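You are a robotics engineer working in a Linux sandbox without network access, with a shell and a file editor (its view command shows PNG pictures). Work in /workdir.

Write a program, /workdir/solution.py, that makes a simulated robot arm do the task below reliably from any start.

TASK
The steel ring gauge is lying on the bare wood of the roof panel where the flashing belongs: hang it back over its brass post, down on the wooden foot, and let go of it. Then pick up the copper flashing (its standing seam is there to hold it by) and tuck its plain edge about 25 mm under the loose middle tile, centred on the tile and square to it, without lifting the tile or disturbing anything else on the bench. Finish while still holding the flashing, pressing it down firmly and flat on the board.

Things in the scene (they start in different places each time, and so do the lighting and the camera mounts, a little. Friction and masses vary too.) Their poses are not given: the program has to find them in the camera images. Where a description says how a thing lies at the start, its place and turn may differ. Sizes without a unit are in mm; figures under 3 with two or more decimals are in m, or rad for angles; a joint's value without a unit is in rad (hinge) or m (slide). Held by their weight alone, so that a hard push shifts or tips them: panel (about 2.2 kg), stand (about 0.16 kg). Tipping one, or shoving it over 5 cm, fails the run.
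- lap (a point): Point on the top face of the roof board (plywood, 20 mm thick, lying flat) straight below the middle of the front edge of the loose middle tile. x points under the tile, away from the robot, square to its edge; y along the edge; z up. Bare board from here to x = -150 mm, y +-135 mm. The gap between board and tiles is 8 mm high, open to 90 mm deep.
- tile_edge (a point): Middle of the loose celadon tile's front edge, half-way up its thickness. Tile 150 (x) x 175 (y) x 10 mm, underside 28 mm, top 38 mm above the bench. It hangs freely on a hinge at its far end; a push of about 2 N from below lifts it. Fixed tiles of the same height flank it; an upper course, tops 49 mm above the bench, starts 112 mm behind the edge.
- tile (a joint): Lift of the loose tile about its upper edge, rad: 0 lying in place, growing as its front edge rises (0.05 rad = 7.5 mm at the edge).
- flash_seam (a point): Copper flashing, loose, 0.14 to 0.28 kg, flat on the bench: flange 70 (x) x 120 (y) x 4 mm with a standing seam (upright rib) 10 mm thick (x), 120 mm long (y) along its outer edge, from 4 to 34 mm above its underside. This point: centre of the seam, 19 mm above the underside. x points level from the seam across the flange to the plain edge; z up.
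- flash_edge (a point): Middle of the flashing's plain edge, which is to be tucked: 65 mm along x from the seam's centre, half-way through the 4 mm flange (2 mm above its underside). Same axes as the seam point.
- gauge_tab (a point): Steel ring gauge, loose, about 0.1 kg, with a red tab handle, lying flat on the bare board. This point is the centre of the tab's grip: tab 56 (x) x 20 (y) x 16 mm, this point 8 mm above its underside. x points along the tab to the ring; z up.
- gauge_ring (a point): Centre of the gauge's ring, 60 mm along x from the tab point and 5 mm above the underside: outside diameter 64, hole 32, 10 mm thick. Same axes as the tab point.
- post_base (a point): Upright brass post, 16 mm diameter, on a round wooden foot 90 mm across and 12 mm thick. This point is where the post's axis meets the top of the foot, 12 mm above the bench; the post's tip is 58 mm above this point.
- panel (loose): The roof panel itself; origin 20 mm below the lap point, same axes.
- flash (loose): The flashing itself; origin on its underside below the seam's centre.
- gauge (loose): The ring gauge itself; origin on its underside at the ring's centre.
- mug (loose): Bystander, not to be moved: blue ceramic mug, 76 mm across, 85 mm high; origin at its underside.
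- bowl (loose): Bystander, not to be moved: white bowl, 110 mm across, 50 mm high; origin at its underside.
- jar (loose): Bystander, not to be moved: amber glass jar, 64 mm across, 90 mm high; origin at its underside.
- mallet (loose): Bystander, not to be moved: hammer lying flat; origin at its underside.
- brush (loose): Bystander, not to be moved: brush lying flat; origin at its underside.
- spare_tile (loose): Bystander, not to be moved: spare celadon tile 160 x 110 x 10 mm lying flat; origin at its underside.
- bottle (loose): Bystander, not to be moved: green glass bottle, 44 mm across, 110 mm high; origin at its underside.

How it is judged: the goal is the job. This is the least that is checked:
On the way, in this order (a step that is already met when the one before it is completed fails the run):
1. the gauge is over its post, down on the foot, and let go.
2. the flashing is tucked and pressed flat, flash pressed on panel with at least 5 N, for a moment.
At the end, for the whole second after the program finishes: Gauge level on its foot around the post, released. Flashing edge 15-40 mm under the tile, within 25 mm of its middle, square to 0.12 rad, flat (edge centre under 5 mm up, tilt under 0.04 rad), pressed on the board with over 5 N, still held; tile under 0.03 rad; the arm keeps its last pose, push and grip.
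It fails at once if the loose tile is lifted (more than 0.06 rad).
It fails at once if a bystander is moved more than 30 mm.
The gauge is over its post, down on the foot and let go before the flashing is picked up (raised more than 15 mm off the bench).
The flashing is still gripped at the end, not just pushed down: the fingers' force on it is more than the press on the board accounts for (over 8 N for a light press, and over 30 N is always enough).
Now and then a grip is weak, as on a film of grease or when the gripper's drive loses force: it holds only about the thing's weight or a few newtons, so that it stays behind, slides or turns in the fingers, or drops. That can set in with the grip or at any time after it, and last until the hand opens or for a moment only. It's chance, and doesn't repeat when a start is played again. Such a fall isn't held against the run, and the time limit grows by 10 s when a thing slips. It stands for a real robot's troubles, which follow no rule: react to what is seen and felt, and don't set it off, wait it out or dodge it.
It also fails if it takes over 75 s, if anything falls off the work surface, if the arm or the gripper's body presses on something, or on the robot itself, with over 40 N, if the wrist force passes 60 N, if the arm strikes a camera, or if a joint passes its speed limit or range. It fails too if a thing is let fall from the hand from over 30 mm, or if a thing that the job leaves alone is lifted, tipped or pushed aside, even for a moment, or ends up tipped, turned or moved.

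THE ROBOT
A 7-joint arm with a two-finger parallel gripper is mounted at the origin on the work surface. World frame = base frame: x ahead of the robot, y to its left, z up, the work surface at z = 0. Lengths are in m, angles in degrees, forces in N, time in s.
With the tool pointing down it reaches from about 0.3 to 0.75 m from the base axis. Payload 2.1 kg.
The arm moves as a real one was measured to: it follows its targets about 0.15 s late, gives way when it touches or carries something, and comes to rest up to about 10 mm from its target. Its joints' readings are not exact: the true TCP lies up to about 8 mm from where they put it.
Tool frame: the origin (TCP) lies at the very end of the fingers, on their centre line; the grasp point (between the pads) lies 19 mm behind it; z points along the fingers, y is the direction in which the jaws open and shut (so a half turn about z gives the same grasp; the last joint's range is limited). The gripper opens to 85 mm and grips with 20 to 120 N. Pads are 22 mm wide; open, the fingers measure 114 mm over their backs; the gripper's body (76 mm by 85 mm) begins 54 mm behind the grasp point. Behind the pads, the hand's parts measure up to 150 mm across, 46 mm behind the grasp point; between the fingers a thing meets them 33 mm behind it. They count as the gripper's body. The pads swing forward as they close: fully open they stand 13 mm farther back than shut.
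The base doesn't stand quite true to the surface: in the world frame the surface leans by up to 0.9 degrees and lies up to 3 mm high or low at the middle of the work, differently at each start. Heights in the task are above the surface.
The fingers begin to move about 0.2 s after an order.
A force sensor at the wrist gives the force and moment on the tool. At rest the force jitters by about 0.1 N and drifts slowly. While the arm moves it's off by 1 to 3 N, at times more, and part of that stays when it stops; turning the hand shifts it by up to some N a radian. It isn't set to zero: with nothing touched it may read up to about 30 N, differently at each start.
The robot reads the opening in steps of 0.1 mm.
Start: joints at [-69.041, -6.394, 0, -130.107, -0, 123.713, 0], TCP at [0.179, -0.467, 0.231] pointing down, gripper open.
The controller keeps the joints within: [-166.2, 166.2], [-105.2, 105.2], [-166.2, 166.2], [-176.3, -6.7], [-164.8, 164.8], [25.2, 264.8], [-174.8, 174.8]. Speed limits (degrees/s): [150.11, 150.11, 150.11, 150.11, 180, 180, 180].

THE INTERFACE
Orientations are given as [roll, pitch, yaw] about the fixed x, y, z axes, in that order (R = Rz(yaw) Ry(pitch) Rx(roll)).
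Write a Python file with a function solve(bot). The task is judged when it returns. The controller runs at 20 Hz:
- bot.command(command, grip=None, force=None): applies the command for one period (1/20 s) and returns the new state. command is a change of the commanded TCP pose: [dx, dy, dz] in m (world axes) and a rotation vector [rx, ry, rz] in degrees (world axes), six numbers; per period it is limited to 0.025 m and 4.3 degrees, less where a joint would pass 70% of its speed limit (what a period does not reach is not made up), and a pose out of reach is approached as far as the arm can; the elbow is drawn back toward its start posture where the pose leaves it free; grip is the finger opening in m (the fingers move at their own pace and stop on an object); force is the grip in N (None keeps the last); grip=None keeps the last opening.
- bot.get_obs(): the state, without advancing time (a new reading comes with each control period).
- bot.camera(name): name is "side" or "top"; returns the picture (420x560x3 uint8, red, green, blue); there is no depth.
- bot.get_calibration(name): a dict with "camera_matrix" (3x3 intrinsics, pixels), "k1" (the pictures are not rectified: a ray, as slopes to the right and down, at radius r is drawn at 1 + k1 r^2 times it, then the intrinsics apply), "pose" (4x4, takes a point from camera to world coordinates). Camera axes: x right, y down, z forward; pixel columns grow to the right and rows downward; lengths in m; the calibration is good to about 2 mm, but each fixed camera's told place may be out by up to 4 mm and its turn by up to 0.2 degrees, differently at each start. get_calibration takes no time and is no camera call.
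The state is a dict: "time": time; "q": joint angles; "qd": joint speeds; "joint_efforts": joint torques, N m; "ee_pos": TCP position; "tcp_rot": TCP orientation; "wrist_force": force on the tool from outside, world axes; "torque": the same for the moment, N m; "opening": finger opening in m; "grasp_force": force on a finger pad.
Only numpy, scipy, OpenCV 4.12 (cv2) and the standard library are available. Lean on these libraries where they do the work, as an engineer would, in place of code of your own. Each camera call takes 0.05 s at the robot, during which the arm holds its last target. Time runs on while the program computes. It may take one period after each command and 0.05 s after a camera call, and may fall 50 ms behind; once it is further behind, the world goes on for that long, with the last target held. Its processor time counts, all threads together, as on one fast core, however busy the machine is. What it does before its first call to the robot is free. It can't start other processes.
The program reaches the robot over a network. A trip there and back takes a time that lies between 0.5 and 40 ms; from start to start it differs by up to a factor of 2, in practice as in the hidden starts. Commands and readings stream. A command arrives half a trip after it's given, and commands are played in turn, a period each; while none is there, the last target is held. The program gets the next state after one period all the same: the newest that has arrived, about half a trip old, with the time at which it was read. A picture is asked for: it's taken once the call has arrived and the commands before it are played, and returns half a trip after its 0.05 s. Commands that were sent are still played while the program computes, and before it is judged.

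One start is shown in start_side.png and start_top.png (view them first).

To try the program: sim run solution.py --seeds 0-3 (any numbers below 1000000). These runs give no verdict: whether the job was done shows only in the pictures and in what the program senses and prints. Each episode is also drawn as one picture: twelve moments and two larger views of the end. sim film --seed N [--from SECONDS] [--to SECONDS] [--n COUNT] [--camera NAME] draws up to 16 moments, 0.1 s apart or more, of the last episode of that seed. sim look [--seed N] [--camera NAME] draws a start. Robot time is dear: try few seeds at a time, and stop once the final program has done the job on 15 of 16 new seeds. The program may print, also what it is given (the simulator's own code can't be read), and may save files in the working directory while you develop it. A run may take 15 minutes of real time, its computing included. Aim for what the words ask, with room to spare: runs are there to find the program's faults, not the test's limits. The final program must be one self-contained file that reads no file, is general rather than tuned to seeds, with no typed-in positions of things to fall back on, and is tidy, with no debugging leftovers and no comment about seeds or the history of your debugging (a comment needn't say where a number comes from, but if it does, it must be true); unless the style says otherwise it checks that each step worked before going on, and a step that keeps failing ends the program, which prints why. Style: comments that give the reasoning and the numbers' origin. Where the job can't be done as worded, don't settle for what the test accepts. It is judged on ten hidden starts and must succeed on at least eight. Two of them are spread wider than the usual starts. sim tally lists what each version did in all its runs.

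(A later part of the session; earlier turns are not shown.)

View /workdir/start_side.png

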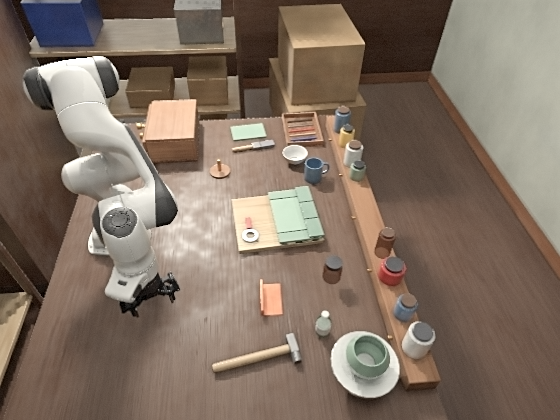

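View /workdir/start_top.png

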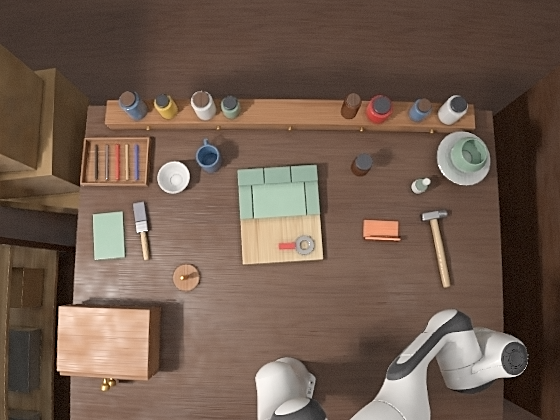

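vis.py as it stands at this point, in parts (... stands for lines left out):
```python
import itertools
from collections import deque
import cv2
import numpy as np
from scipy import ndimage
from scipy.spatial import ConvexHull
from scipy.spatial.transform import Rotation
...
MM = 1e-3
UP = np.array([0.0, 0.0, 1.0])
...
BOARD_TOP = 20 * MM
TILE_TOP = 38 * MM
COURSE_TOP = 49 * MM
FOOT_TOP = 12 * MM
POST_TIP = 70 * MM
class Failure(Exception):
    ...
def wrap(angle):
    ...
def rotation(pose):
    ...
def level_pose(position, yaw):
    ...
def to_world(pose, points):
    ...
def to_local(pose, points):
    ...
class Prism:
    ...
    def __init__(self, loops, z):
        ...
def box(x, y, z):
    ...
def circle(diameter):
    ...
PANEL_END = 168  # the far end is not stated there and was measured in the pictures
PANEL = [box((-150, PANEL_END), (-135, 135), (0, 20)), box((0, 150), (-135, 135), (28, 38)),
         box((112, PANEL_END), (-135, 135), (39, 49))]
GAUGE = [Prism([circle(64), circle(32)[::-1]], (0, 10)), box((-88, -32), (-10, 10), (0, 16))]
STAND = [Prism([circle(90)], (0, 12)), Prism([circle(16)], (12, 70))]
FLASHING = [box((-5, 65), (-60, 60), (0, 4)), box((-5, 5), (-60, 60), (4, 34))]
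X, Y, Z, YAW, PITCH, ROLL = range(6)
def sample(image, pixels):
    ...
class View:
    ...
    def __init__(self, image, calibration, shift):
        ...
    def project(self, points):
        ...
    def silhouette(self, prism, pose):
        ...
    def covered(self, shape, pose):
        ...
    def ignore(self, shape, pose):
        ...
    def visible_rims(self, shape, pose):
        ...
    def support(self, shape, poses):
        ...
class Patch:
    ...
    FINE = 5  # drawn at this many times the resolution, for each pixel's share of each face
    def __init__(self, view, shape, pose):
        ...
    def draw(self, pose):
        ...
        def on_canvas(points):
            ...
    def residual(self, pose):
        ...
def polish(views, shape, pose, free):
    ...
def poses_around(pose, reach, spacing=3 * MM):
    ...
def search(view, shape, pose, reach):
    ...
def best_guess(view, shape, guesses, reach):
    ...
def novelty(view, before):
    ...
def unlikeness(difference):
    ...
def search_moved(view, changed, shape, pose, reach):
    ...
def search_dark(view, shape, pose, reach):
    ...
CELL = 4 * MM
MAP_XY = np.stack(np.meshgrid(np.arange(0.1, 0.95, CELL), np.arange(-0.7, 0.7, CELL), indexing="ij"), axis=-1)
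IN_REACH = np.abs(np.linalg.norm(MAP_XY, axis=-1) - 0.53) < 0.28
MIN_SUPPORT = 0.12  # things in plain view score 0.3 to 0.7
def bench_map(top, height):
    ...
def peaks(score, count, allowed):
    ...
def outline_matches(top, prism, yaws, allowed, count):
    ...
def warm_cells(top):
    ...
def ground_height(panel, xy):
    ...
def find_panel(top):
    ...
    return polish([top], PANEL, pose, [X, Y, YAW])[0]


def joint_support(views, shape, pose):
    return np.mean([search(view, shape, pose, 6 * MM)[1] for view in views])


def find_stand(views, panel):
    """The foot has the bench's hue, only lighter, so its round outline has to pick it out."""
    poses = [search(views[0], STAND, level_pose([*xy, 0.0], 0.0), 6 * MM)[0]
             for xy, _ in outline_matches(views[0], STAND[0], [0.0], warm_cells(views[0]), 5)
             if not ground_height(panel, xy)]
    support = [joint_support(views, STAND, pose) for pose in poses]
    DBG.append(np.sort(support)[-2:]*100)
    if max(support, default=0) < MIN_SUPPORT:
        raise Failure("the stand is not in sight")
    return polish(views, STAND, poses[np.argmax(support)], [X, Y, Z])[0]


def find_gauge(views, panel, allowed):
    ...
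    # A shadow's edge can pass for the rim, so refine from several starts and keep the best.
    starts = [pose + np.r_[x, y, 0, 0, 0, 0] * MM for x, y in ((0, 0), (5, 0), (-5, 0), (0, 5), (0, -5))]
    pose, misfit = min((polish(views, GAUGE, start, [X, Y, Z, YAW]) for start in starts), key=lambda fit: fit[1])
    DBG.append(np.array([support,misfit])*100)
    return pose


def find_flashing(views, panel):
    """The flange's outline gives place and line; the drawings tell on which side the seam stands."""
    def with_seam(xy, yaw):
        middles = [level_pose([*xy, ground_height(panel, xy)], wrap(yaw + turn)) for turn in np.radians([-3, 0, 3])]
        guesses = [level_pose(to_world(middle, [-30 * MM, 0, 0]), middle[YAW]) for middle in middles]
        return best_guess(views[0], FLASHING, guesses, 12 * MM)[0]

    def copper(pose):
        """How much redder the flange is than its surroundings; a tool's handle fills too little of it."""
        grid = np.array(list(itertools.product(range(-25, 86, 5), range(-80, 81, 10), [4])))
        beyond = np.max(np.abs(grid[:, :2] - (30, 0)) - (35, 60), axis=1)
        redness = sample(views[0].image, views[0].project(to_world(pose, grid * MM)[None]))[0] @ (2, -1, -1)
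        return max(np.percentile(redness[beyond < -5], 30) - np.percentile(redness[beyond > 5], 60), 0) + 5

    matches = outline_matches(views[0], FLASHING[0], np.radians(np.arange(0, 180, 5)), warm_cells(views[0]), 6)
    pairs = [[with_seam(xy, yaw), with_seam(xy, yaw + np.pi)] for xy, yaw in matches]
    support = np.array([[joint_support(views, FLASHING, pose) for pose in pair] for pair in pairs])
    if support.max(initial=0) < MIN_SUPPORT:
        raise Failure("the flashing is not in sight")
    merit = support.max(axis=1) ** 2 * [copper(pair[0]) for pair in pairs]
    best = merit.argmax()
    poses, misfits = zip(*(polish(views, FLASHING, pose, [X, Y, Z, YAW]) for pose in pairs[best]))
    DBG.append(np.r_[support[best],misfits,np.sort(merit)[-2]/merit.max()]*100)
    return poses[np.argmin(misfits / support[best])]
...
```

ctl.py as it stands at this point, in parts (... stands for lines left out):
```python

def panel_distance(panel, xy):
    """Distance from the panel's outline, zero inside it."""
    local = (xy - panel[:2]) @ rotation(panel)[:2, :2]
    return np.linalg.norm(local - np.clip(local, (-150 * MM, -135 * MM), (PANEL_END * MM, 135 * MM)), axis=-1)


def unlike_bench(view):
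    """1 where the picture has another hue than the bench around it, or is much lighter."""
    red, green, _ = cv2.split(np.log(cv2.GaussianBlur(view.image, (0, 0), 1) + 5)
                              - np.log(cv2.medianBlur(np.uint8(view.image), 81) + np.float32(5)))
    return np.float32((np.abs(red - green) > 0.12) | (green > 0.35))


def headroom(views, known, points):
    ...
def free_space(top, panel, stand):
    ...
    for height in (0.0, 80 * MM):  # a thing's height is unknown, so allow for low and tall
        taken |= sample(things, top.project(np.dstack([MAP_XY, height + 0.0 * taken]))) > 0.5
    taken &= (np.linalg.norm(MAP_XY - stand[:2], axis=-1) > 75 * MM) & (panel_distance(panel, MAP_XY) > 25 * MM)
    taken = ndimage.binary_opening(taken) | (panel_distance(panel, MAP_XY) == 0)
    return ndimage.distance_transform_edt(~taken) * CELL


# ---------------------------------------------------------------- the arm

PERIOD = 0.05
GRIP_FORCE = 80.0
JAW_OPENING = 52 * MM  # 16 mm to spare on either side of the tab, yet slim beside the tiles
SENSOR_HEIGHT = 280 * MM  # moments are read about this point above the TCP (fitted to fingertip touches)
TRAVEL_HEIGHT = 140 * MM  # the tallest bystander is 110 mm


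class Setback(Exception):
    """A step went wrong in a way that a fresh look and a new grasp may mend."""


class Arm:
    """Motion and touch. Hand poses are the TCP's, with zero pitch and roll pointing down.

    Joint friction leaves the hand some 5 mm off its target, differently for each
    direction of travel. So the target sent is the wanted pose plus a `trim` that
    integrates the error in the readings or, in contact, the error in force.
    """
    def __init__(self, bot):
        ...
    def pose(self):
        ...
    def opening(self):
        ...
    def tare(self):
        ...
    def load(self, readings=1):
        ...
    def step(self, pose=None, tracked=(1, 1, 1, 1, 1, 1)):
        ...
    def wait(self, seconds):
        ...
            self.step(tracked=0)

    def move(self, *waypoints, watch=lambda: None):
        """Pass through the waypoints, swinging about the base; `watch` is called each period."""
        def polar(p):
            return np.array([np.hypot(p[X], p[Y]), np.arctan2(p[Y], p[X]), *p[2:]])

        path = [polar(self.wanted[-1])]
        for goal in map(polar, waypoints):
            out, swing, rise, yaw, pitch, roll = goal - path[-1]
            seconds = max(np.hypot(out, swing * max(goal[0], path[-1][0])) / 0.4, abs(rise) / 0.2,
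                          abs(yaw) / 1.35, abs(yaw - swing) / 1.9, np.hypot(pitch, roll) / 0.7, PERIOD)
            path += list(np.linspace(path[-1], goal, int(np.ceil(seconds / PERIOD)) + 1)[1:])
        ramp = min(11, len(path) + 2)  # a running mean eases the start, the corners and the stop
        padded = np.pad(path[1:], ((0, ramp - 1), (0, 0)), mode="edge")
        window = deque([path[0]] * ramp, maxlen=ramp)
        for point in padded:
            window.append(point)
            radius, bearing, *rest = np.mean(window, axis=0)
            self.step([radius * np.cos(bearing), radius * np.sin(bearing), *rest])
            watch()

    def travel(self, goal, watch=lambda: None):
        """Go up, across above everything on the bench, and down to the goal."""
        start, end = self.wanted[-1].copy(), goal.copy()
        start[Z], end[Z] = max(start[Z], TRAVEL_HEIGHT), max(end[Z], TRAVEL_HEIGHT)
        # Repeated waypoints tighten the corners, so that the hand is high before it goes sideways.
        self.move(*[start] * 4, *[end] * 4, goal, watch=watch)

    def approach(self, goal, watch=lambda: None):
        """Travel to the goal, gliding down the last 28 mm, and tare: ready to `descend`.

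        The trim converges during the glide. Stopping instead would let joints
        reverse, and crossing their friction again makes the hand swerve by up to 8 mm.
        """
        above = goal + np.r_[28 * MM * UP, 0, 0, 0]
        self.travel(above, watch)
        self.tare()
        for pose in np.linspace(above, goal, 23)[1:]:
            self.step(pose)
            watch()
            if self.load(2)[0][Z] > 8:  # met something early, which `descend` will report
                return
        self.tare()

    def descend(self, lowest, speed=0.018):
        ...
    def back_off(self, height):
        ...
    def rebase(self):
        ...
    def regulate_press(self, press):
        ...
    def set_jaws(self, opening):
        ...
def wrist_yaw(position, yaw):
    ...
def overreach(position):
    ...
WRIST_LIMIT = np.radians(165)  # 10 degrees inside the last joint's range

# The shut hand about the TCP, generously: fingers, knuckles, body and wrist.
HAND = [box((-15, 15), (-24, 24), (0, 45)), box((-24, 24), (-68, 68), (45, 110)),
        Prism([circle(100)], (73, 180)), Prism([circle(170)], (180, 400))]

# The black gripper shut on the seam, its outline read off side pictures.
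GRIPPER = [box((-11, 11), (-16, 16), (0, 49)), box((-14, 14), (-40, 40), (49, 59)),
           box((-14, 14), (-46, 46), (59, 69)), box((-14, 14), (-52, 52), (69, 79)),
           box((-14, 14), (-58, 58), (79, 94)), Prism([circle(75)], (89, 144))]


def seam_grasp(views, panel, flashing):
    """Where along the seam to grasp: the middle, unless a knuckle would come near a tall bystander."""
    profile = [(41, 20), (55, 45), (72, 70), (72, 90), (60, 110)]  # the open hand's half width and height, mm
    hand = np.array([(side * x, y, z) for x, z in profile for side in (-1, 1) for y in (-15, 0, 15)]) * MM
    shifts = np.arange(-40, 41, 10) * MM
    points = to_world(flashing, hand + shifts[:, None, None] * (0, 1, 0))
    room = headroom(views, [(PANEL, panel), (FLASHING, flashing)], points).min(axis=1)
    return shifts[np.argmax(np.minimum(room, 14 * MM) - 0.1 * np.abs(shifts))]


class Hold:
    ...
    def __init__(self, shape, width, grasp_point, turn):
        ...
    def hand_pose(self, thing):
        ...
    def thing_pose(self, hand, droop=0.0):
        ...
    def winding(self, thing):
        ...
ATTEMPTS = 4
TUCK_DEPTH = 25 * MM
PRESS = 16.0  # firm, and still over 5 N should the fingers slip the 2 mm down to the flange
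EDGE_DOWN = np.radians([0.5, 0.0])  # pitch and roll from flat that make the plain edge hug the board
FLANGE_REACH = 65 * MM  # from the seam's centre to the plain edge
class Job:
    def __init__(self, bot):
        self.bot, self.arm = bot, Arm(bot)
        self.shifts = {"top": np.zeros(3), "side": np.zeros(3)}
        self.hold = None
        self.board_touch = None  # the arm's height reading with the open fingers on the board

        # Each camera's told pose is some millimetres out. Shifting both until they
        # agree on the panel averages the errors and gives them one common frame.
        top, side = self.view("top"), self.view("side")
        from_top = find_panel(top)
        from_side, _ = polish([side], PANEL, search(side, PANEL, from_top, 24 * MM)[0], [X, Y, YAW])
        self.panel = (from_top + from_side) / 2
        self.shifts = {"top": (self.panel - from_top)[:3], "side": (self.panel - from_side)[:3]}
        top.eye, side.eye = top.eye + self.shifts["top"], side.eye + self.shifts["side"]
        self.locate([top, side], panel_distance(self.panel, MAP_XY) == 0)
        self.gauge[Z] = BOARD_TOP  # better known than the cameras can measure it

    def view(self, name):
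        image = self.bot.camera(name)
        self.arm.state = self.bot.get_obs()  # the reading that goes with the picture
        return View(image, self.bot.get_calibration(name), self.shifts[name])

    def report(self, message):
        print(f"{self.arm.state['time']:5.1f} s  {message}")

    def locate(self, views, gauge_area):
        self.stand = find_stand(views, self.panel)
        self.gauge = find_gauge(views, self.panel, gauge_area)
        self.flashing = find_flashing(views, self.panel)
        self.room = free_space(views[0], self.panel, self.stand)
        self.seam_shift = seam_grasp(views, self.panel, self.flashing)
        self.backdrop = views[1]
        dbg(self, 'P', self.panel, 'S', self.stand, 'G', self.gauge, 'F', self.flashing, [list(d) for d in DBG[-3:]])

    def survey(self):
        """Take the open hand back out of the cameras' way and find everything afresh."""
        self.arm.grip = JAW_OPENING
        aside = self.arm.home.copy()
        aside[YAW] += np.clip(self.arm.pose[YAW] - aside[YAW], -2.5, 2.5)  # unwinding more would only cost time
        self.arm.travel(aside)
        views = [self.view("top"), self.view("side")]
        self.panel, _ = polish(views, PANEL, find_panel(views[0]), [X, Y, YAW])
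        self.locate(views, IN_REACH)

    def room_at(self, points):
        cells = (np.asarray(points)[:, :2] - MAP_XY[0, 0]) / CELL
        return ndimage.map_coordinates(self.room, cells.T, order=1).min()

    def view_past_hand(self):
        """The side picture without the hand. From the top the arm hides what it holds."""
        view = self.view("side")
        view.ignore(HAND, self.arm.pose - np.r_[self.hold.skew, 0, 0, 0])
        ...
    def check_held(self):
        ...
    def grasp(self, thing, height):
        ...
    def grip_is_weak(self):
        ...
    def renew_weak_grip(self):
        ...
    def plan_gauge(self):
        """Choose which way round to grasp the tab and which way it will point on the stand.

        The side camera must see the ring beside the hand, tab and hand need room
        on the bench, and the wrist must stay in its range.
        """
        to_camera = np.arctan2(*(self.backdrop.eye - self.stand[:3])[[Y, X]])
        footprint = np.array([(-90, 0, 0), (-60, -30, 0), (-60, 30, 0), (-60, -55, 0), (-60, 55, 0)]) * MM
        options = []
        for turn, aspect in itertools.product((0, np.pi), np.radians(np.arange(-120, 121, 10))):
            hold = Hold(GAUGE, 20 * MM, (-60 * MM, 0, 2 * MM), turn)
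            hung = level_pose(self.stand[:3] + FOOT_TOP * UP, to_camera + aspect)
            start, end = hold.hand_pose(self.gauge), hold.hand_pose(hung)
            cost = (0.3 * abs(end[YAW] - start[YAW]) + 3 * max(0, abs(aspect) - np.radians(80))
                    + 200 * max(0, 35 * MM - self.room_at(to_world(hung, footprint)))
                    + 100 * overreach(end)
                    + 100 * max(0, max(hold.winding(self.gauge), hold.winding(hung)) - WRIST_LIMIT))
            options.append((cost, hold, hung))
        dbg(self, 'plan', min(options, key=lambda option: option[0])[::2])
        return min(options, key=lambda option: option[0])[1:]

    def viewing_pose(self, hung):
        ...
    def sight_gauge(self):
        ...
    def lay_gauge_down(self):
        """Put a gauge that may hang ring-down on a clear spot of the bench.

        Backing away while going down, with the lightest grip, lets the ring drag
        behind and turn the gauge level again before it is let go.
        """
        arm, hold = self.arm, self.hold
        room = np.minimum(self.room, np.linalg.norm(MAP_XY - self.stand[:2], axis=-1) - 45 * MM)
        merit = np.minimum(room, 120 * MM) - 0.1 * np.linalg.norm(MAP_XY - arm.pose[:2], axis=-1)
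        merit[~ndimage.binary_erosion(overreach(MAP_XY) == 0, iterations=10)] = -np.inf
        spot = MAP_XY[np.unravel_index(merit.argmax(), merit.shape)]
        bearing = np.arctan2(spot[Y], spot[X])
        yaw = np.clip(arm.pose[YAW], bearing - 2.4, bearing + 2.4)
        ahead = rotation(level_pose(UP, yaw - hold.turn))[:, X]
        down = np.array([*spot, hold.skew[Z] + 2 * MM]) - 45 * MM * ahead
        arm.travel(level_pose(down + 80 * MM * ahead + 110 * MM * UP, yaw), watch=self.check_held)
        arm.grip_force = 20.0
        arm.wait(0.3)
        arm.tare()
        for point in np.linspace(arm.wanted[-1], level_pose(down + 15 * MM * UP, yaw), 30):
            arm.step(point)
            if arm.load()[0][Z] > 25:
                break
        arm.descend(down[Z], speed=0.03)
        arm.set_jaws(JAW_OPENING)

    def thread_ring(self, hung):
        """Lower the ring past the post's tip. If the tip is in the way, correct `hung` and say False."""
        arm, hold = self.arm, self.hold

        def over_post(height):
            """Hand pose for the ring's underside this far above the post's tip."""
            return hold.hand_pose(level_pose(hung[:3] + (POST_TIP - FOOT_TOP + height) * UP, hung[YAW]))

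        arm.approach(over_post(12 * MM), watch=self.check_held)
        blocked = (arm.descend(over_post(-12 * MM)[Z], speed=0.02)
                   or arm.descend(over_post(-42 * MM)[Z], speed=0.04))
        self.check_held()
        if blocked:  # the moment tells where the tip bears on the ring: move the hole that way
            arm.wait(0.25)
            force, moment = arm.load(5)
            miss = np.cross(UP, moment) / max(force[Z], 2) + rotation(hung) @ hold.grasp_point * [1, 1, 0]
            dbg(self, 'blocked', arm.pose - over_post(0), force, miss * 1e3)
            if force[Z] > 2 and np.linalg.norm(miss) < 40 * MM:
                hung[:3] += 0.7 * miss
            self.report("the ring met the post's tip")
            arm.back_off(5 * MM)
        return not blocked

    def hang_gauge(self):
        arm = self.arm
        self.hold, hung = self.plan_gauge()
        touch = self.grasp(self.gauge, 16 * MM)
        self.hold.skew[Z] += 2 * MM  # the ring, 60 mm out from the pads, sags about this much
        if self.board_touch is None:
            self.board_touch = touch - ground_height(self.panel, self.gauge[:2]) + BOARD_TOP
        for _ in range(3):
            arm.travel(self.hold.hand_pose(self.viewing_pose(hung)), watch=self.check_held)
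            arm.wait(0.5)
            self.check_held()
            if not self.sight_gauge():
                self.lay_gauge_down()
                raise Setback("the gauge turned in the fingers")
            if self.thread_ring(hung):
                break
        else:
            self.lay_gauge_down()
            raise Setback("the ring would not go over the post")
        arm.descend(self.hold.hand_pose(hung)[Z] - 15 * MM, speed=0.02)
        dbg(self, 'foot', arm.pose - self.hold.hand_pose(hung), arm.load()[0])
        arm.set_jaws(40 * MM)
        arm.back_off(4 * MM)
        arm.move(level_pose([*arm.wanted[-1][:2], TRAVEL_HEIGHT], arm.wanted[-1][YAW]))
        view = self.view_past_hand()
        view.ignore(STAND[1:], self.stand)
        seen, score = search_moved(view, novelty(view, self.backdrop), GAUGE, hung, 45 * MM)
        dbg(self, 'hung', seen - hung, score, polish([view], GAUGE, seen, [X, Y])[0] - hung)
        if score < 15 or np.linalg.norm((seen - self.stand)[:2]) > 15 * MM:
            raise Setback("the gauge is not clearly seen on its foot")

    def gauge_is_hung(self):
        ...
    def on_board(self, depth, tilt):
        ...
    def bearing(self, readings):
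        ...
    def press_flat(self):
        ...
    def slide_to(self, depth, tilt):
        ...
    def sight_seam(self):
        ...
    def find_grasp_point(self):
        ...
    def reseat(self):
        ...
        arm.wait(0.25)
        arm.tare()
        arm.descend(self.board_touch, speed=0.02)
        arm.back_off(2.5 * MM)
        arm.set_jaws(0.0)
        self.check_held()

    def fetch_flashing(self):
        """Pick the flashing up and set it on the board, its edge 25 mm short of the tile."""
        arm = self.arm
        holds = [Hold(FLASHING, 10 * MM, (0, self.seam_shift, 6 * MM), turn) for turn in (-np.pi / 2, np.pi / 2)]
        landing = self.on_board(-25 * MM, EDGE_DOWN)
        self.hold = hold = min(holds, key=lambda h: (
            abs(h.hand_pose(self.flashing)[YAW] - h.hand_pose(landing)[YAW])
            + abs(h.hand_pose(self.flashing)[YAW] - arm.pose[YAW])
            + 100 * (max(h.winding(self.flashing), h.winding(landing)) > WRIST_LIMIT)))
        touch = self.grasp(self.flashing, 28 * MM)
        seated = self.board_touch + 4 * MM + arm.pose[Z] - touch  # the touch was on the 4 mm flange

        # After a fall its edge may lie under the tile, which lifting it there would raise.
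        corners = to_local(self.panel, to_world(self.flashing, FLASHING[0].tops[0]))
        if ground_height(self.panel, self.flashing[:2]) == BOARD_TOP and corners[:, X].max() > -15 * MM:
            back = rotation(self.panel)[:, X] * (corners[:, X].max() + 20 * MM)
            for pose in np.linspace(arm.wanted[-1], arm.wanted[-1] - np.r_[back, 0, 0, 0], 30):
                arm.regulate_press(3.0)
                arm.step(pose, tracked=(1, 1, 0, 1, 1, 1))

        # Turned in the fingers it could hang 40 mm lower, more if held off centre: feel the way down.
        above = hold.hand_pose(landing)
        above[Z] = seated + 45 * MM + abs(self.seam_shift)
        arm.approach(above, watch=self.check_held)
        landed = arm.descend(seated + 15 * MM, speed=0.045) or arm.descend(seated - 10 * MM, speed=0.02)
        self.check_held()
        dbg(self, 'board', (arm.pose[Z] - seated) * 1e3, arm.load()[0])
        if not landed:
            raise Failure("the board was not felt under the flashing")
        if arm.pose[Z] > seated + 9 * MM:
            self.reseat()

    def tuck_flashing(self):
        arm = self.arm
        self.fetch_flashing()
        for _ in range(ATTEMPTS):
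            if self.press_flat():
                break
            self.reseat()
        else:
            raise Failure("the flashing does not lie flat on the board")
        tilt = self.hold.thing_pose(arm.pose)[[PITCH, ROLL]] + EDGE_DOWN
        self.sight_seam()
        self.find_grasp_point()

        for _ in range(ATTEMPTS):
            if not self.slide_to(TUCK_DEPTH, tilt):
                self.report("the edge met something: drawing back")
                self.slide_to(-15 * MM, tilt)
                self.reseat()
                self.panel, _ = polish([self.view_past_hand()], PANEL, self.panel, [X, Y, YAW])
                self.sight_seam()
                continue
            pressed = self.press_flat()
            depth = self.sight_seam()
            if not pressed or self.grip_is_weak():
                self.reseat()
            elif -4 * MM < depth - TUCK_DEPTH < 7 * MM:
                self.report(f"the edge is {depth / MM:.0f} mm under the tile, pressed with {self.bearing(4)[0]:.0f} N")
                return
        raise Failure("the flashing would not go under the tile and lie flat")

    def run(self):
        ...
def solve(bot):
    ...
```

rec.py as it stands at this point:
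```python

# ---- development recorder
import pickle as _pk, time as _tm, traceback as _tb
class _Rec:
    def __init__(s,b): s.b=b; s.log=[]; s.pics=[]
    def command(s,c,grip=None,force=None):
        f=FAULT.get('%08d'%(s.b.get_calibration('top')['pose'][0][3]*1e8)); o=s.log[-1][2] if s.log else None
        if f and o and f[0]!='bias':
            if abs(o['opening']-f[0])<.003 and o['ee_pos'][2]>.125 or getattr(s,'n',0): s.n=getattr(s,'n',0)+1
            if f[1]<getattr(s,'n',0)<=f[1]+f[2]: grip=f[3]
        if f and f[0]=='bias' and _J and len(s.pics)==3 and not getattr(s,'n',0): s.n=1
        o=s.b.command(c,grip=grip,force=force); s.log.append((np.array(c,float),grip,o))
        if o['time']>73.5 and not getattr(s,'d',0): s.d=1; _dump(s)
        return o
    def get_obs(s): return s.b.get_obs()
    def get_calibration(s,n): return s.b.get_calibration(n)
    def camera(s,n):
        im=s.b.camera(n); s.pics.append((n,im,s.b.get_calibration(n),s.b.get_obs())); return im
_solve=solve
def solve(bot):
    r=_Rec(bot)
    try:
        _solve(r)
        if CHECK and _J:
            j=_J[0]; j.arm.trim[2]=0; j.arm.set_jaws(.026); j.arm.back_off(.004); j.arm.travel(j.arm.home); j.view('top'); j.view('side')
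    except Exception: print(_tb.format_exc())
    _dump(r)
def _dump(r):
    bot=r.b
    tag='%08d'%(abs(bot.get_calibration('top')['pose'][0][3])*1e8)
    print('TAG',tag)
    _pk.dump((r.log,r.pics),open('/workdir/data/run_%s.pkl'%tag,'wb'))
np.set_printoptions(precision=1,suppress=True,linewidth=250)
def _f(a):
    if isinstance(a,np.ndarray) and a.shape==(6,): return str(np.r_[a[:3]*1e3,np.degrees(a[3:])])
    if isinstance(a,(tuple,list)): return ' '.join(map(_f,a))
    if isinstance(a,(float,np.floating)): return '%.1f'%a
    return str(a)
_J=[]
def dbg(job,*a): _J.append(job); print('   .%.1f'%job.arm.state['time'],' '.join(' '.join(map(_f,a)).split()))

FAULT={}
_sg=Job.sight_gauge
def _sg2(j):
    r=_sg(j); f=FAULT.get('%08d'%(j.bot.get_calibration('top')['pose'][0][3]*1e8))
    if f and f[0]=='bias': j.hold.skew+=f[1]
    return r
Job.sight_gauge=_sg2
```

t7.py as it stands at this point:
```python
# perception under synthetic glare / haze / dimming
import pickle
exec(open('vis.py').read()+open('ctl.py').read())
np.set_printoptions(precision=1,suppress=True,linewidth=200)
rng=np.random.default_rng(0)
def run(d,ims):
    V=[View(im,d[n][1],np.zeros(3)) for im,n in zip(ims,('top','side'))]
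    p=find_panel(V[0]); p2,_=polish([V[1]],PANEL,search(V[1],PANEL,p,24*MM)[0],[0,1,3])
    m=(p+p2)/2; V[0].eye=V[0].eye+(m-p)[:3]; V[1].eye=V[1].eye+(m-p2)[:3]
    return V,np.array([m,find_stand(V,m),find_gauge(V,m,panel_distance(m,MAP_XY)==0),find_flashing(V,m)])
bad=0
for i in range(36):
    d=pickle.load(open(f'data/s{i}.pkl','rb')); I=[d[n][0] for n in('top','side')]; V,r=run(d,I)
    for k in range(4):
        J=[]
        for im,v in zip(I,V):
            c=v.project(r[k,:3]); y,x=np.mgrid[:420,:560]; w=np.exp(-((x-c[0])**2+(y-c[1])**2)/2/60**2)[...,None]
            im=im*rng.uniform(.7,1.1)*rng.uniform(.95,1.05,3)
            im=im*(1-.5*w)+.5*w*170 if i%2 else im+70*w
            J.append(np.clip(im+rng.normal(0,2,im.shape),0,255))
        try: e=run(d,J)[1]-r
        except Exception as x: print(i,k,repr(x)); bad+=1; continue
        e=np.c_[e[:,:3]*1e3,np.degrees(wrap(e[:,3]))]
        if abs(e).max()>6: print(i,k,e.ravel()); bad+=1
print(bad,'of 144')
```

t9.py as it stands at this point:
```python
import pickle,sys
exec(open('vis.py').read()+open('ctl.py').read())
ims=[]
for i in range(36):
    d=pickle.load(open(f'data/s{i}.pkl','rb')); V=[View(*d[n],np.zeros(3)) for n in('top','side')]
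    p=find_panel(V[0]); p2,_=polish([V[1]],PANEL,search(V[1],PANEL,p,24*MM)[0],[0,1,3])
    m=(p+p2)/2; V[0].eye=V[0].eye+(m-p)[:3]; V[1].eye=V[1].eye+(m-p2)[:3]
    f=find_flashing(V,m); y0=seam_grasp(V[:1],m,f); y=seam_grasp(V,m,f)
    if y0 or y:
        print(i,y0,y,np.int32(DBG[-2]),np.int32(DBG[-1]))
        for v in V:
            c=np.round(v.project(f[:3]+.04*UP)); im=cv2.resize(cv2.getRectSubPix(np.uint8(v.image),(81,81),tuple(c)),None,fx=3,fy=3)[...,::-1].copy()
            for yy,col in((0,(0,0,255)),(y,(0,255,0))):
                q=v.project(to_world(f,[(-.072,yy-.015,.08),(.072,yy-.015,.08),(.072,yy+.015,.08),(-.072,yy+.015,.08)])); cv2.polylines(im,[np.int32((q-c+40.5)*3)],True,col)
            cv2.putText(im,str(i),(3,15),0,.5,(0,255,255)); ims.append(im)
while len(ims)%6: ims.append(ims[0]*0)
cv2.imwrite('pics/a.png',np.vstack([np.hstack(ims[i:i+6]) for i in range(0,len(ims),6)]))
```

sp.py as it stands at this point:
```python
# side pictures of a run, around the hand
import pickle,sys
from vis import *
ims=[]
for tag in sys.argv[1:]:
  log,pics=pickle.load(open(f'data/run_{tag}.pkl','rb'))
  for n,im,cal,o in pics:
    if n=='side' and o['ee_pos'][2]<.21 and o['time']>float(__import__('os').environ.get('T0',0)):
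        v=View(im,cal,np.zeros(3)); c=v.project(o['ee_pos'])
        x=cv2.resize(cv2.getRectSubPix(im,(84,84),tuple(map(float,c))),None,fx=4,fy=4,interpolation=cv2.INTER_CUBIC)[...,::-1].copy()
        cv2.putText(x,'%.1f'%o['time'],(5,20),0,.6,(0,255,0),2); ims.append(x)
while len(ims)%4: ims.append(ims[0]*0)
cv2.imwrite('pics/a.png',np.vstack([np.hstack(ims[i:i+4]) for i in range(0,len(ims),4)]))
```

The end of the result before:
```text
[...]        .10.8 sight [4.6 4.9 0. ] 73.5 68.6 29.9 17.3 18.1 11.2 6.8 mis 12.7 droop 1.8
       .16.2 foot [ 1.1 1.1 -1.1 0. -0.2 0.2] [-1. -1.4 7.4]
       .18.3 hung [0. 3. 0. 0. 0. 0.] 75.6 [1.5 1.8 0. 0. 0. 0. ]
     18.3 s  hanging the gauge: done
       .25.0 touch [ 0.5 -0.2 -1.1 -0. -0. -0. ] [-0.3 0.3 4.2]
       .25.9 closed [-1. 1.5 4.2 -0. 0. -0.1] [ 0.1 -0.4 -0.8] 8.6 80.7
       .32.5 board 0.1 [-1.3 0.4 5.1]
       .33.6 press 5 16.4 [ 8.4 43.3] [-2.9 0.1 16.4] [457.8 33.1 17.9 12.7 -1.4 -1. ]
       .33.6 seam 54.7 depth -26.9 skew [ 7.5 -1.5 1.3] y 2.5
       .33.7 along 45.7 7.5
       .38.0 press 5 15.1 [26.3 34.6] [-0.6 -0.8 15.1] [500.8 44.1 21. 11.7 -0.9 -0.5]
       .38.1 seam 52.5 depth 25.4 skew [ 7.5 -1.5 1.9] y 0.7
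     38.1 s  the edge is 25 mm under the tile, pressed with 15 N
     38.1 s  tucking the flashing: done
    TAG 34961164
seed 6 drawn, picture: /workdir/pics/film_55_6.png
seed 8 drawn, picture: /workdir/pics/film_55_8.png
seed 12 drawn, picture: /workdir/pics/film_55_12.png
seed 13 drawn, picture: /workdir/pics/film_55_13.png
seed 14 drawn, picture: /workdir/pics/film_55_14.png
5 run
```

```bash
cd /workdir; sim film --seed 12 --from 43 --to 44 --n 1 --camera top; python3 - <<'E'
import pickle,glob
from vis import *
log,pics=pickle.load(open('data/run_37534926.pkl','rb'))
ims=[]
def cr(p,P):
    n,im,cal,o=p;c=View(im,cal,np.zeros(3)).project(np.array(P)); return cv2.resize(cv2.getRectSubPix(im,(70,70),tuple(map(float,c))),None,fx=5,fy=5,interpolation=cv2.INTER_CUBIC)[...,::-1]
for P in([.43,-.07,.03],[.55,-.41,.02]): ims+=[cr(p,P) for p in pics[-2:]]
log,pics=pickle.load(open('data/run_33456368.pkl','rb'))
ims+=[cr(p,[.578,.374,.03]) for p in (pics[1],pics[4],pics[0])]
f=cv2.imread(glob.glob('pics/part_*_12.png')[0]); print(f.shape)
f=cv2.resize(f[:,:f.shape[0]*4//3],(560,420))[...,::-1].copy(); ims.append(cr((0,f,pics[0][2],0),[.578,.374,.03]))
cv2.imwrite('pics/a.png',np.vstack([np.hstack(ims[:4]),np.hstack(ims[4:])]))
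E
```

View /workdir/pics/a.png

```text
picture: /workdir/pics/part_2_12.png
(450, 1200, 3)
```

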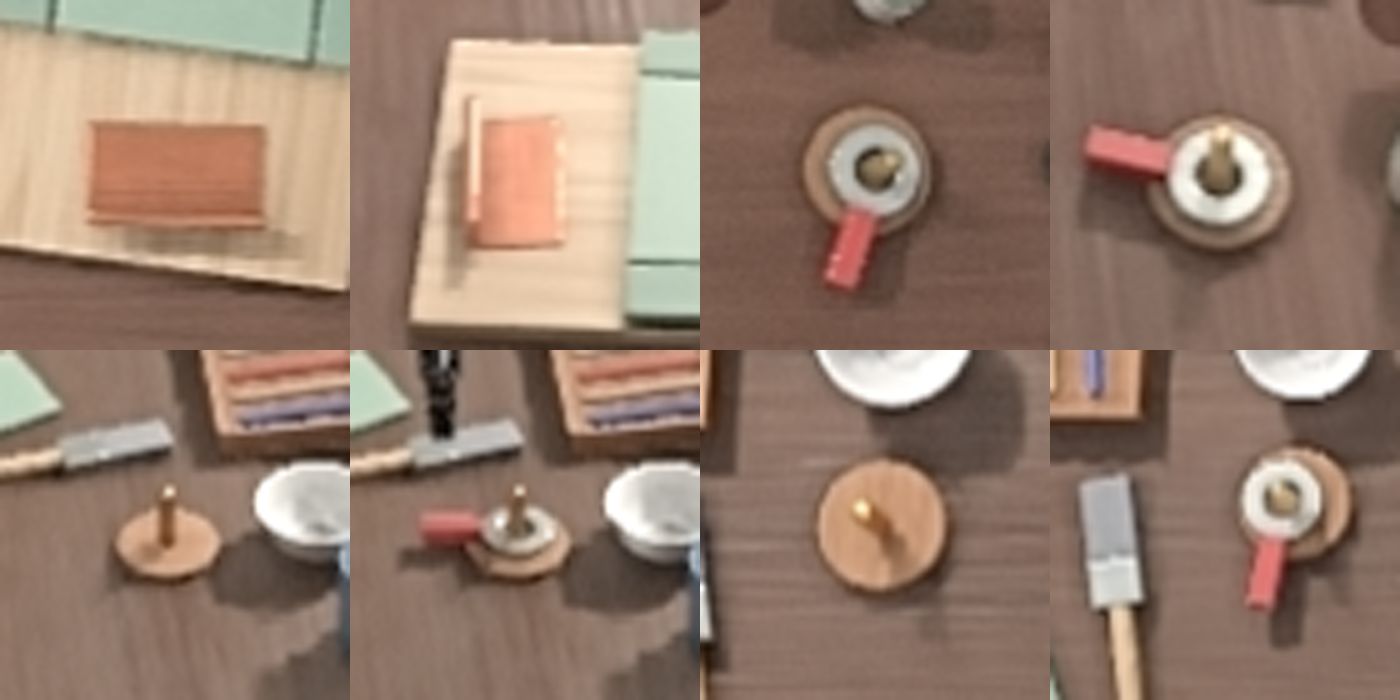

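```bash
cd /workdir; python3 - <<'E'
def cut(a,b,new):
    global s
    i=s.index(a); j=s.index(b,i); s=s[:i]+new+s[j:]
def rep(a,b):
    global s
    assert a in s,a
    s=s.replace(a,b)
s=open('vis.py').read()
rep('''(4, 34))]
''','''(4, 34))]
# The flashing after a fall onto the back of its seam; tipped towards x, it lies right again.
UPENDED = [box((-34, -4), (-60, 60), (0, 10)), box((-4, 0), (-60, 60), (0, 70))]
''')
rep("def find_stand(views, panel)","def find_stand(views, panel, allowed)"); rep("[0.0], warm_cells(views[0]), 5)","[0.0], allowed, 5)")
cut("def find_flashing","DBG=[]",'''def copper_contrast(view, shape, pose):
    """How much redder most of the shape is than its surroundings; a tool's handle fills too little of it."""
    patch = Patch(view, shape, pose)
    (x, y), inside = patch.corner, patch.faces > 0
    redness = view.image[y:y + patch.size[0], x:x + patch.size[1]] @ (2, -1, -1)
    around = ndimage.binary_dilation(inside, iterations=5) & ~inside
    return max(np.percentile(redness[ndimage.binary_erosion(inside)], 30) - np.percentile(redness[around], 60), 0)


def find_flashing(views, panel, shapes):
    """Which of `shapes` (the ways it may lie) the flashing has, and its pose.

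    The base's outline proposes places, colour picks one, and the drawings tell
    on which side the upright part stands.
    """
    top, candidates = views[0], []
    for shape in shapes:
        middle = shape[0].rim[:, :3].mean(axis=0) * (1, 1, 0)
        for xy, line in outline_matches(top, shape[0], np.radians(np.arange(0, 180, 5)), warm_cells(top), 6):
            centre = [*xy, ground_height(panel, xy)]
            for side in (0, 180):
                guesses = [level_pose(to_world(level_pose(centre, yaw), -middle), yaw)
                           for yaw in wrap(line + np.radians([side - 3, side, side + 3]))]
                pose, _ = best_guess(top, shape, guesses, 15 * MM)
                support = joint_support(views, shape, pose)
                candidates.append((support ** 2 * (copper_contrast(top, shape, pose) + 5), xy, support, shape, pose))
    _, place, support, _, _ = max(candidates, key=lambda candidate: candidate[0])
    if support < MIN_SUPPORT:
        raise Failure("the flashing is not in sight")
    fits = []
    for _, xy, _, shape, pose in candidates:
        if np.linalg.norm(xy - place) < 45 * MM:
            pose, misfit = polish(views, shape, pose, [X, Y, Z, YAW])
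            fits.append((misfit / joint_support(views, shape, pose), shape, pose))
    DBG.append(np.sort([f[0] for f in fits])[:3]*100)
    return min(fits, key=lambda fit: fit[0])[1:]
''')
open('vis.py','w').write(s)

s=open('ctl.py').read()
cut("GRIPPER = [","\n\ndef seam_grasp",'''GRIPPER = [box((-11, 11), (-16, 16), (0, 54)), box((-14, 14), (-40, 40), (54, 64)),
           box((-14, 14), (-46, 46), (64, 74)), box((-14, 14), (-52, 52), (74, 84)),
           box((-14, 14), (-58, 58), (84, 99)), Prism([circle(75)], (94, 149))]
''')
cut("def unlike_bench","# ---------------------------------------------------------------- the arm",'''def bystanders(view, known):
    """Pixels of another hue than the bench around them, or much lighter, the `known` (shape, pose) pairs apart."""
    red, green, _ = cv2.split(np.log(cv2.GaussianBlur(view.image, (0, 0), 1) + 5)
                              - np.log(cv2.medianBlur(np.uint8(view.image), 81) + np.float32(5)))
    mask = (np.abs(red - green) > 0.12) | (green > 0.35)
    for shape, pose in known:
        mask &= ~ndimage.binary_dilation(view.covered(shape, pose), iterations=3)
    return ndimage.binary_opening(mask)


def headroom(views, known, points):
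    """For an (n, m, 3) array of points in the air, a lower bound of the distance to any bystander.

    A point is at least as far from a thing as it appears to be in either picture.
    """
    distances = []
    for view in views:
        pixels = cv2.distanceTransform(np.uint8(~bystanders(view, known)), cv2.DIST_L2, 5)
        pixel_size = np.linalg.norm(points - view.eye, axis=-1) / view.matrix[0, 0]
        distances.append(sample(pixels, view.project(points)) * pixel_size)
    return np.max(distances, axis=0)


def free_space(top, known):
    """Map of the distance to the nearest bystander."""
    things = np.float32(bystanders(top, known))
    taken = np.zeros(MAP_XY.shape[:2], bool)
    for height in (0.0, 80 * MM):  # a thing's height is unknown, so allow for low and tall
        taken |= sample(things, top.project(np.dstack([MAP_XY, np.full(taken.shape, height)]))) > 0.5
    return ndimage.distance_transform_edt(~taken) * CELL


''')
cut("    def locate(","        dbg(self, 'P'",'''    def locate(self, views, stand_area, gauge_area, flashing_shapes):
        self.stand = find_stand(views, self.panel, stand_area)
        self.gauge = find_gauge(views, self.panel, gauge_area)
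        self.flashing_shape, self.flashing = find_flashing(views, self.panel, flashing_shapes)
        self.room = free_space(views[0], [(PANEL, self.panel), (STAND, self.stand), (GAUGE, self.gauge),
                                          (self.flashing_shape, self.flashing)])
        self.seam_shift = seam_grasp(views, self.panel, self.flashing)
        self.backdrop = views[1]
''')
rep("self.locate([top, side], panel_distance(self.panel, MAP_XY) == 0)","self.locate([top, side], warm_cells(top), panel_distance(self.panel, MAP_XY) == 0, [FLASHING])")
rep("        self.locate(views, IN_REACH)\n","        near_stand = np.linalg.norm(MAP_XY - self.stand[:2], axis=-1) < 60 * MM\n        self.locate(views, near_stand, IN_REACH, [FLASHING, UPENDED])\n")
rep("    def room_at(self, points):\n",'    def room_at(self, points):\n        """The least distance of these points from a bystander, seen from above."""\n')
rep('''            cost = (0.3 * abs''','''            points = to_world(hung, footprint)
            room = min(self.room_at(points), panel_distance(self.panel, points[:, :2]).min())
            cost = (0.3 * abs''')
rep("self.room_at(to_world(hung, footprint))","room")
rep("        room = np.minimum(self.room, np.linalg.norm(MAP_XY - self.stand[:2], axis=-1) - 45 * MM)\n",'''        room = np.min([self.room, panel_distance(self.panel, MAP_XY),
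                       np.linalg.norm(MAP_XY - self.stand[:2], axis=-1) - 45 * MM,
                       np.linalg.norm(MAP_XY - self.flashing[:2], axis=-1) - 90 * MM], axis=0)
''')
# paths
cut("        def polar(p):","        path = [polar","")
rep("polar(self.wanted","to_polar(self.wanted"); rep("map(polar,","map(to_polar,")
rep('''            radius, bearing, *rest = np.mean(window, axis=0)
            self.step([radius * np.cos(bearing), radius * np.sin(bearing), *rest])
''','''            self.step(from_polar(np.mean(window, axis=0)))
''')
rep('''class Arm:''','''def to_polar(pose):
    return np.array([np.hypot(pose[X], pose[Y]), np.arctan2(pose[Y], pose[X]), *pose[2:]])


def from_polar(polar):
    radius, bearing, *rest = polar
    return np.array([radius * np.cos(bearing), radius * np.sin(bearing), *rest])


class Arm:''')
rep("def travel(self, goal, watch=lambda: None)","def travel(self, goal, watch=lambda: None, height=TRAVEL_HEIGHT)")
rep("Go up, across above everything on the bench, and down","Go up, across at this height or more, and down")
rep("max(start[Z], TRAVEL_HEIGHT), max(end[Z], TRAVEL_HEIGHT)","max(start[Z], height), max(end[Z], height)")
rep("def approach(self, goal, watch=lambda: None)","def approach(self, goal, watch=lambda: None, height=TRAVEL_HEIGHT)")
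rep("self.travel(above, watch)","self.travel(above, watch, height)")
rep("    def fetch_flashing",'''    def tip_flashing_back(self):
        """Nudge the upright flange with the shut fingers; past about 30 degrees it falls on its underside."""
        arm = self.arm
        start, end = to_world(self.flashing, np.array([(-35, 0, 48), (34, 0, 48)]) * MM)
        yaw, _ = min((wrist_yaw(start, self.flashing[YAW] + turn) for turn in (0, np.pi)), key=lambda y: y[1])
        arm.grip = 0.0
        arm.approach(level_pose(start, yaw))
        for position in np.linspace(start, end, 30):
            arm.step(level_pose(position, yaw))
            if np.linalg.norm(arm.load(2)[0]) > 10:  # tipping takes about 1 N
                break
        arm.wait(0.3)

    def carry_height(self, goal):
        """How far above the board the flashing must pass. Low is better: a short fall will not tumble it."""
        path = map(from_polar, np.linspace(to_polar(self.arm.pose), to_polar(goal), 25))
        outline = np.vstack([FLASHING[0].rim[::3, :3], self.hold.grasp_point - (65 * MM, 0, 0)])  # and a knuckle
        swept = np.vstack([to_world(self.hold.thing_pose(hand), outline) for hand in path])
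        if self.room_at(swept) < 12 * MM or np.linalg.norm((swept - self.stand[:3])[:, :2], axis=1).min() < 0.1:
            return TRAVEL_HEIGHT - BOARD_TOP
        by_tiles = (panel_distance(self.panel, swept[:, :2]) < 20 * MM) & (to_local(self.panel, swept)[:, X] > -10 * MM)
        return 35 * MM + by_tiles.any() * 15 * MM

    def fetch_flashing''')
cut("        # Turned in the fingers it could","        self.check_held()\n        dbg(self, 'board'",'''        # If it has slid or turned in the fingers it hangs lower, so feel the way down.
        goal = hold.hand_pose(landing)
        height = self.carry_height(goal)
        dbg(self, 'carry', height * 1e3)
        goal[Z] = seated + min(height, 90 * MM) - GLIDE
        arm.approach(goal, self.check_held, seated + height)
        landed = arm.descend(seated + 15 * MM, speed=0.045) or arm.descend(self.board_touch - 5 * MM)
''')
rep("gliding down the last 28 mm","gliding down the last stretch"); rep("28 * MM * UP","GLIDE * UP")
rep("TRAVEL_HEIGHT = ","GLIDE = 28 * MM  # about a second of slow descent\nTRAVEL_HEIGHT = ")
rep("return 35 * MM + by_tiles.any() * 15 * MM","return 50 * MM if by_tiles.any() else 40 * MM  # the upper course is 29 mm above the board")
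rep('''        self.fetch_flashing()
''','''        if self.flashing_shape is UPENDED:
            self.tip_flashing_back()
            raise Setback("it lay on its seam's back and was tipped over again")
        self.fetch_flashing()
''')
open('ctl.py','w').write(s)
s=open('rec.py').read()
rep("f[0]!='bias'","not isinstance(f[0],str)")
s+='''
_gr=Job.grasp
def _gr2(j,t,h):
    r=_gr(j,t,h); f=FAULT.get('%08d'%(j.bot.get_calibration('top')['pose'][0][3]*1e8))
    if f and f[0]=='turn' and abs(j.hold.width-f[1])<.001 and not hasattr(j,'_d'):
        j._d=1; a=j.arm; a.set_jaws(.04); p=j.hold.hand_pose(t+np.radians([0,0,0,0,*f[2]])); p[:3]=a.pose[:3]+f[3]*UP; a.move(p); a.move(p,p,p,p); a.set_jaws(0.)
    return r
Job.grasp=_gr2
'''
open('rec.py','w').write(s)
s=open('t7.py').read()
rep("find_stand(V,m)","find_stand(V,m,warm_cells(V[0]))"); rep("find_flashing(V,m)","find_flashing(V,m,[FLASHING])[1]"); open('t7.py','w').write(s)
E
cat > t9.py <<'E'
import pickle,sys,types,time
exec(open('vis.py').read()+open('ctl.py').read())
np.set_printoptions(precision=1,suppress=True,linewidth=200)
def pan(pp):
    top,side=[View(p[0],p[1],np.zeros(3)) for p in pp]
    p=find_panel(top); p2,_=polish([side],PANEL,search(side,PANEL,p,24*MM)[0],[0,1,3]); m=(p+p2)/2
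    top.eye=top.eye+(m-p)[:3]; side.eye=side.eye+(m-p2)[:3]; return [top,side],m
for tag in('37534926','34286663','33007338','37951394','33758567'):
    log,pics=pickle.load(open(f'data/run_{tag}.pkl','rb')); V,m=pan([p[1:3] for p in pics[:2]]); s0=find_stand(V,m,warm_cells(V[0]))
    for k in [k for k in range(2,len(pics)) if pics[k][0]=='top'][:2]:
        V,m=pan([p[1:3] for p in pics[k:k+2]]); t=time.process_time(); sh,f=find_flashing(V,m,[FLASHING,UPENDED]); d=DBG[-1]
        print(tag,sh is UPENDED,f[:3]*1e3,np.degrees(f[3:4]),d,(find_stand(V,m,np.linalg.norm(MAP_XY-s0[:2],axis=-1)<.06)-s0)[:3]*1e3,time.process_time()-t)
for i in range(36):
    d=pickle.load(open(f'data/s{i}.pkl','rb')); V,m=pan([d['top'],d['side']]); sh,f=find_flashing(V,m,[FLASHING,UPENDED]); dd=DBG[-1]
    j=Job.__new__(Job); j.panel=m; j.stand=find_stand(V,m,warm_cells(V[0])); j.room=free_space(V[0],[(PANEL,m),(STAND,j.stand),(sh,f)])
    L=j.on_board(-.025,(0,0)); j.hold=min((Hold(FLASHING,.01,(0,0,.006),t) for t in(-np.pi/2,np.pi/2)),key=lambda h:abs(h.hand_pose(f)[3]-h.hand_pose(L)[3]))
    j.arm=types.SimpleNamespace(pose=j.hold.hand_pose(f))
    print(i,sh is UPENDED,f[:3]*1e3,np.degrees(f[3:4]),dd,j.carry_height(j.hold.hand_pose(L)))
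E
export OPENBLAS_NUM_THREADS=1; python3 t7.py > o7 & python3 t9.py; wait; cat o7
```

```text
37534926 False [454.1 -71.5  22.8] [-181.1] [35.  39.1] [ 1.1  1.2 -0.4] 0.384817631
37534926 False [454.6 -71.5  22.4] [-181.5] [36.8 37.4] [ 1.4  1.1 -0.3] 0.386255974
34286663 True [575.1 381.5  -4.2] [-77.9] [49.3 64.5 93.8] [ 1.5  2.5 -2.2] 0.5237159959999997
33007338 True [ 493.6 -498.3   14.3] [98.1] [77.1 82.2 91.8] [ 0.5 -0.5  1.1] 0.4588317959999997
37951394 True [ 360.2 -559.4   -1.6] [86.2] [50.6 51.1 82.3] [-0.3  0.2 -0.6] 0.46487471599999974
33758567 True [503.   63.1  19.9] [0.8] [31.8 46.2] [-0.3 -0.4  1.4] 0.3751061870000001
0 False [ 518.6 -333.1   -3.8] [-93.4] [25.6 44.  48.1] 0.05
1 False [ 547.4 -312.9   -0.1] [10.1] [24.1 41.6] 0.04
2 False [592.9 304.1   1.3] [115.6] [ 32.   83.8 133.9] 0.05
3 False [ 499.4 -201.3   -0.6] [-103.1] [35.3 88.7] 0.05
4 True [573.4 380.   -5.9] [-78.5] [ 48.1  63.3 100.2] 0.12000000000000001
5 False [508.6 374.    1.4] [-16.5] [42.2 53.6 57.3] 0.12000000000000001
6 False [ 453.5 -180.9    0.3] [-109.4] [40.7 44.9 46.2] 0.05
7 False [569.5 314.9   2. ] [121.2] [26.6 74.6 91.1] 0.05
8 False [ 442.7 -402.9    1.4] [-36.8] [24.5 62.2 66.6] 0.12000000000000001
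9 False [ 388.5 -426.4    0.7] [61.3] [25.8 52.3 77.8] 0.12000000000000001
10 False [ 608.8 -335.5   -3.4] [-135.9] [30.4 32.9 52.1] 0.12000000000000001
11 False [ 430.7 -377.    -0.6] [-17.1] [26.7 46.7 48.2] 0.05
12 False [ 550.5 -314.2    1.2] [48.3] [ 27.7 105.2] 0.05
13 False [570.9 258.1  -1.4] [61.8] [ 30.  131.9] 0.05
14 False [ 596.5 -390.2    3.3] [120.9] [ 23.4  92.9 125.7] 0.12000000000000001
15 False [365.2 334.4   3.5] [12.4] [35.2 74.5] 0.12000000000000001
16 False [419.1 347.   -5.3] [-50.1] [30.4 57.2 64.9] 0.05
17 False [ 520.3 -260.6   -3. ] [-127.8] [ 39.5 103.8] 0.05
18 False [ 420.4 -350.3   -5.7] [-36.4] [34.6 80.8] 0.05
19 False [438.4 363.6   2.3] [-36.8] [ 55.5 107.1 109.4] 0.04
20 False [505.1 339.1  -7.6] [61.5] [ 23.8 104.2] 0.05
21 False [479.5 403.4  -3. ] [-171.1] [22.7 72.9] 0.12000000000000001
22 False [ 522.8 -408.3    0.6] [-143.3] [29.9 47.5] 0.05
23 False [ 410.8 -420.6   -1.7] [-33.2] [41.9 62.4 62.4] 0.05
24 False [ 452.5 -493.4   -5.8] [62.2] [22.2 45.5 58.3] 0.12000000000000001
25 False [492.7 246.1   1.2] [78.7] [27.2 86.5] 0.05
26 False [ 595.  -304.4   -0.5] [-96.4] [38.9 42.7 60.7] 0.05
27 False [ 505.8 -408.9   -3.7] [171.7] [21.2 41.9 52.8] 0.05
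28 False [432.8 286.9   0.1] [-87.9] [36.7 68.4 77.8] 0.05
29 True [ 513.6 -277.5   -1.9] [-2.3] [21.3 23.2 32.8] 0.12000000000000001
30 False [ 537.8 -427.5    0.6] [163.6] [36.  61.1 64.9] 0.05
31 False [ 496.4 -294.5   -1.3] [-141.7] [37.8 58.4 62.9] 0.05
32 False [446.8 482.7   0.5] [-67.4] [ 46.6  83.4 117.6] 0.12000000000000001
33 False [387.4 415.9  -1.6] [-52.7] [49.9 53.2 59.7] 0.05
34 False [447.7 233.8   0.2] [113.] [ 28.   68.  104.7] 0.05
35 False [ 527.3 -247.5   -1.6] [-122.8] [32.5 86.6] 0.05
5 1 [-0.1  0.2  0.  -0.1  0.4 -1.1 -6.3  0.   0.  -0.3 -0.2  0.  -0.  -0.5  1.7  0. ]
20 3 [  -0.1    0.3    0.     0.1    0.2   -0.1    0.2    0.    -0.7   -2.9    3.     0.   -70.7 -342.2   26.9 -150.8]
2 of 144
```

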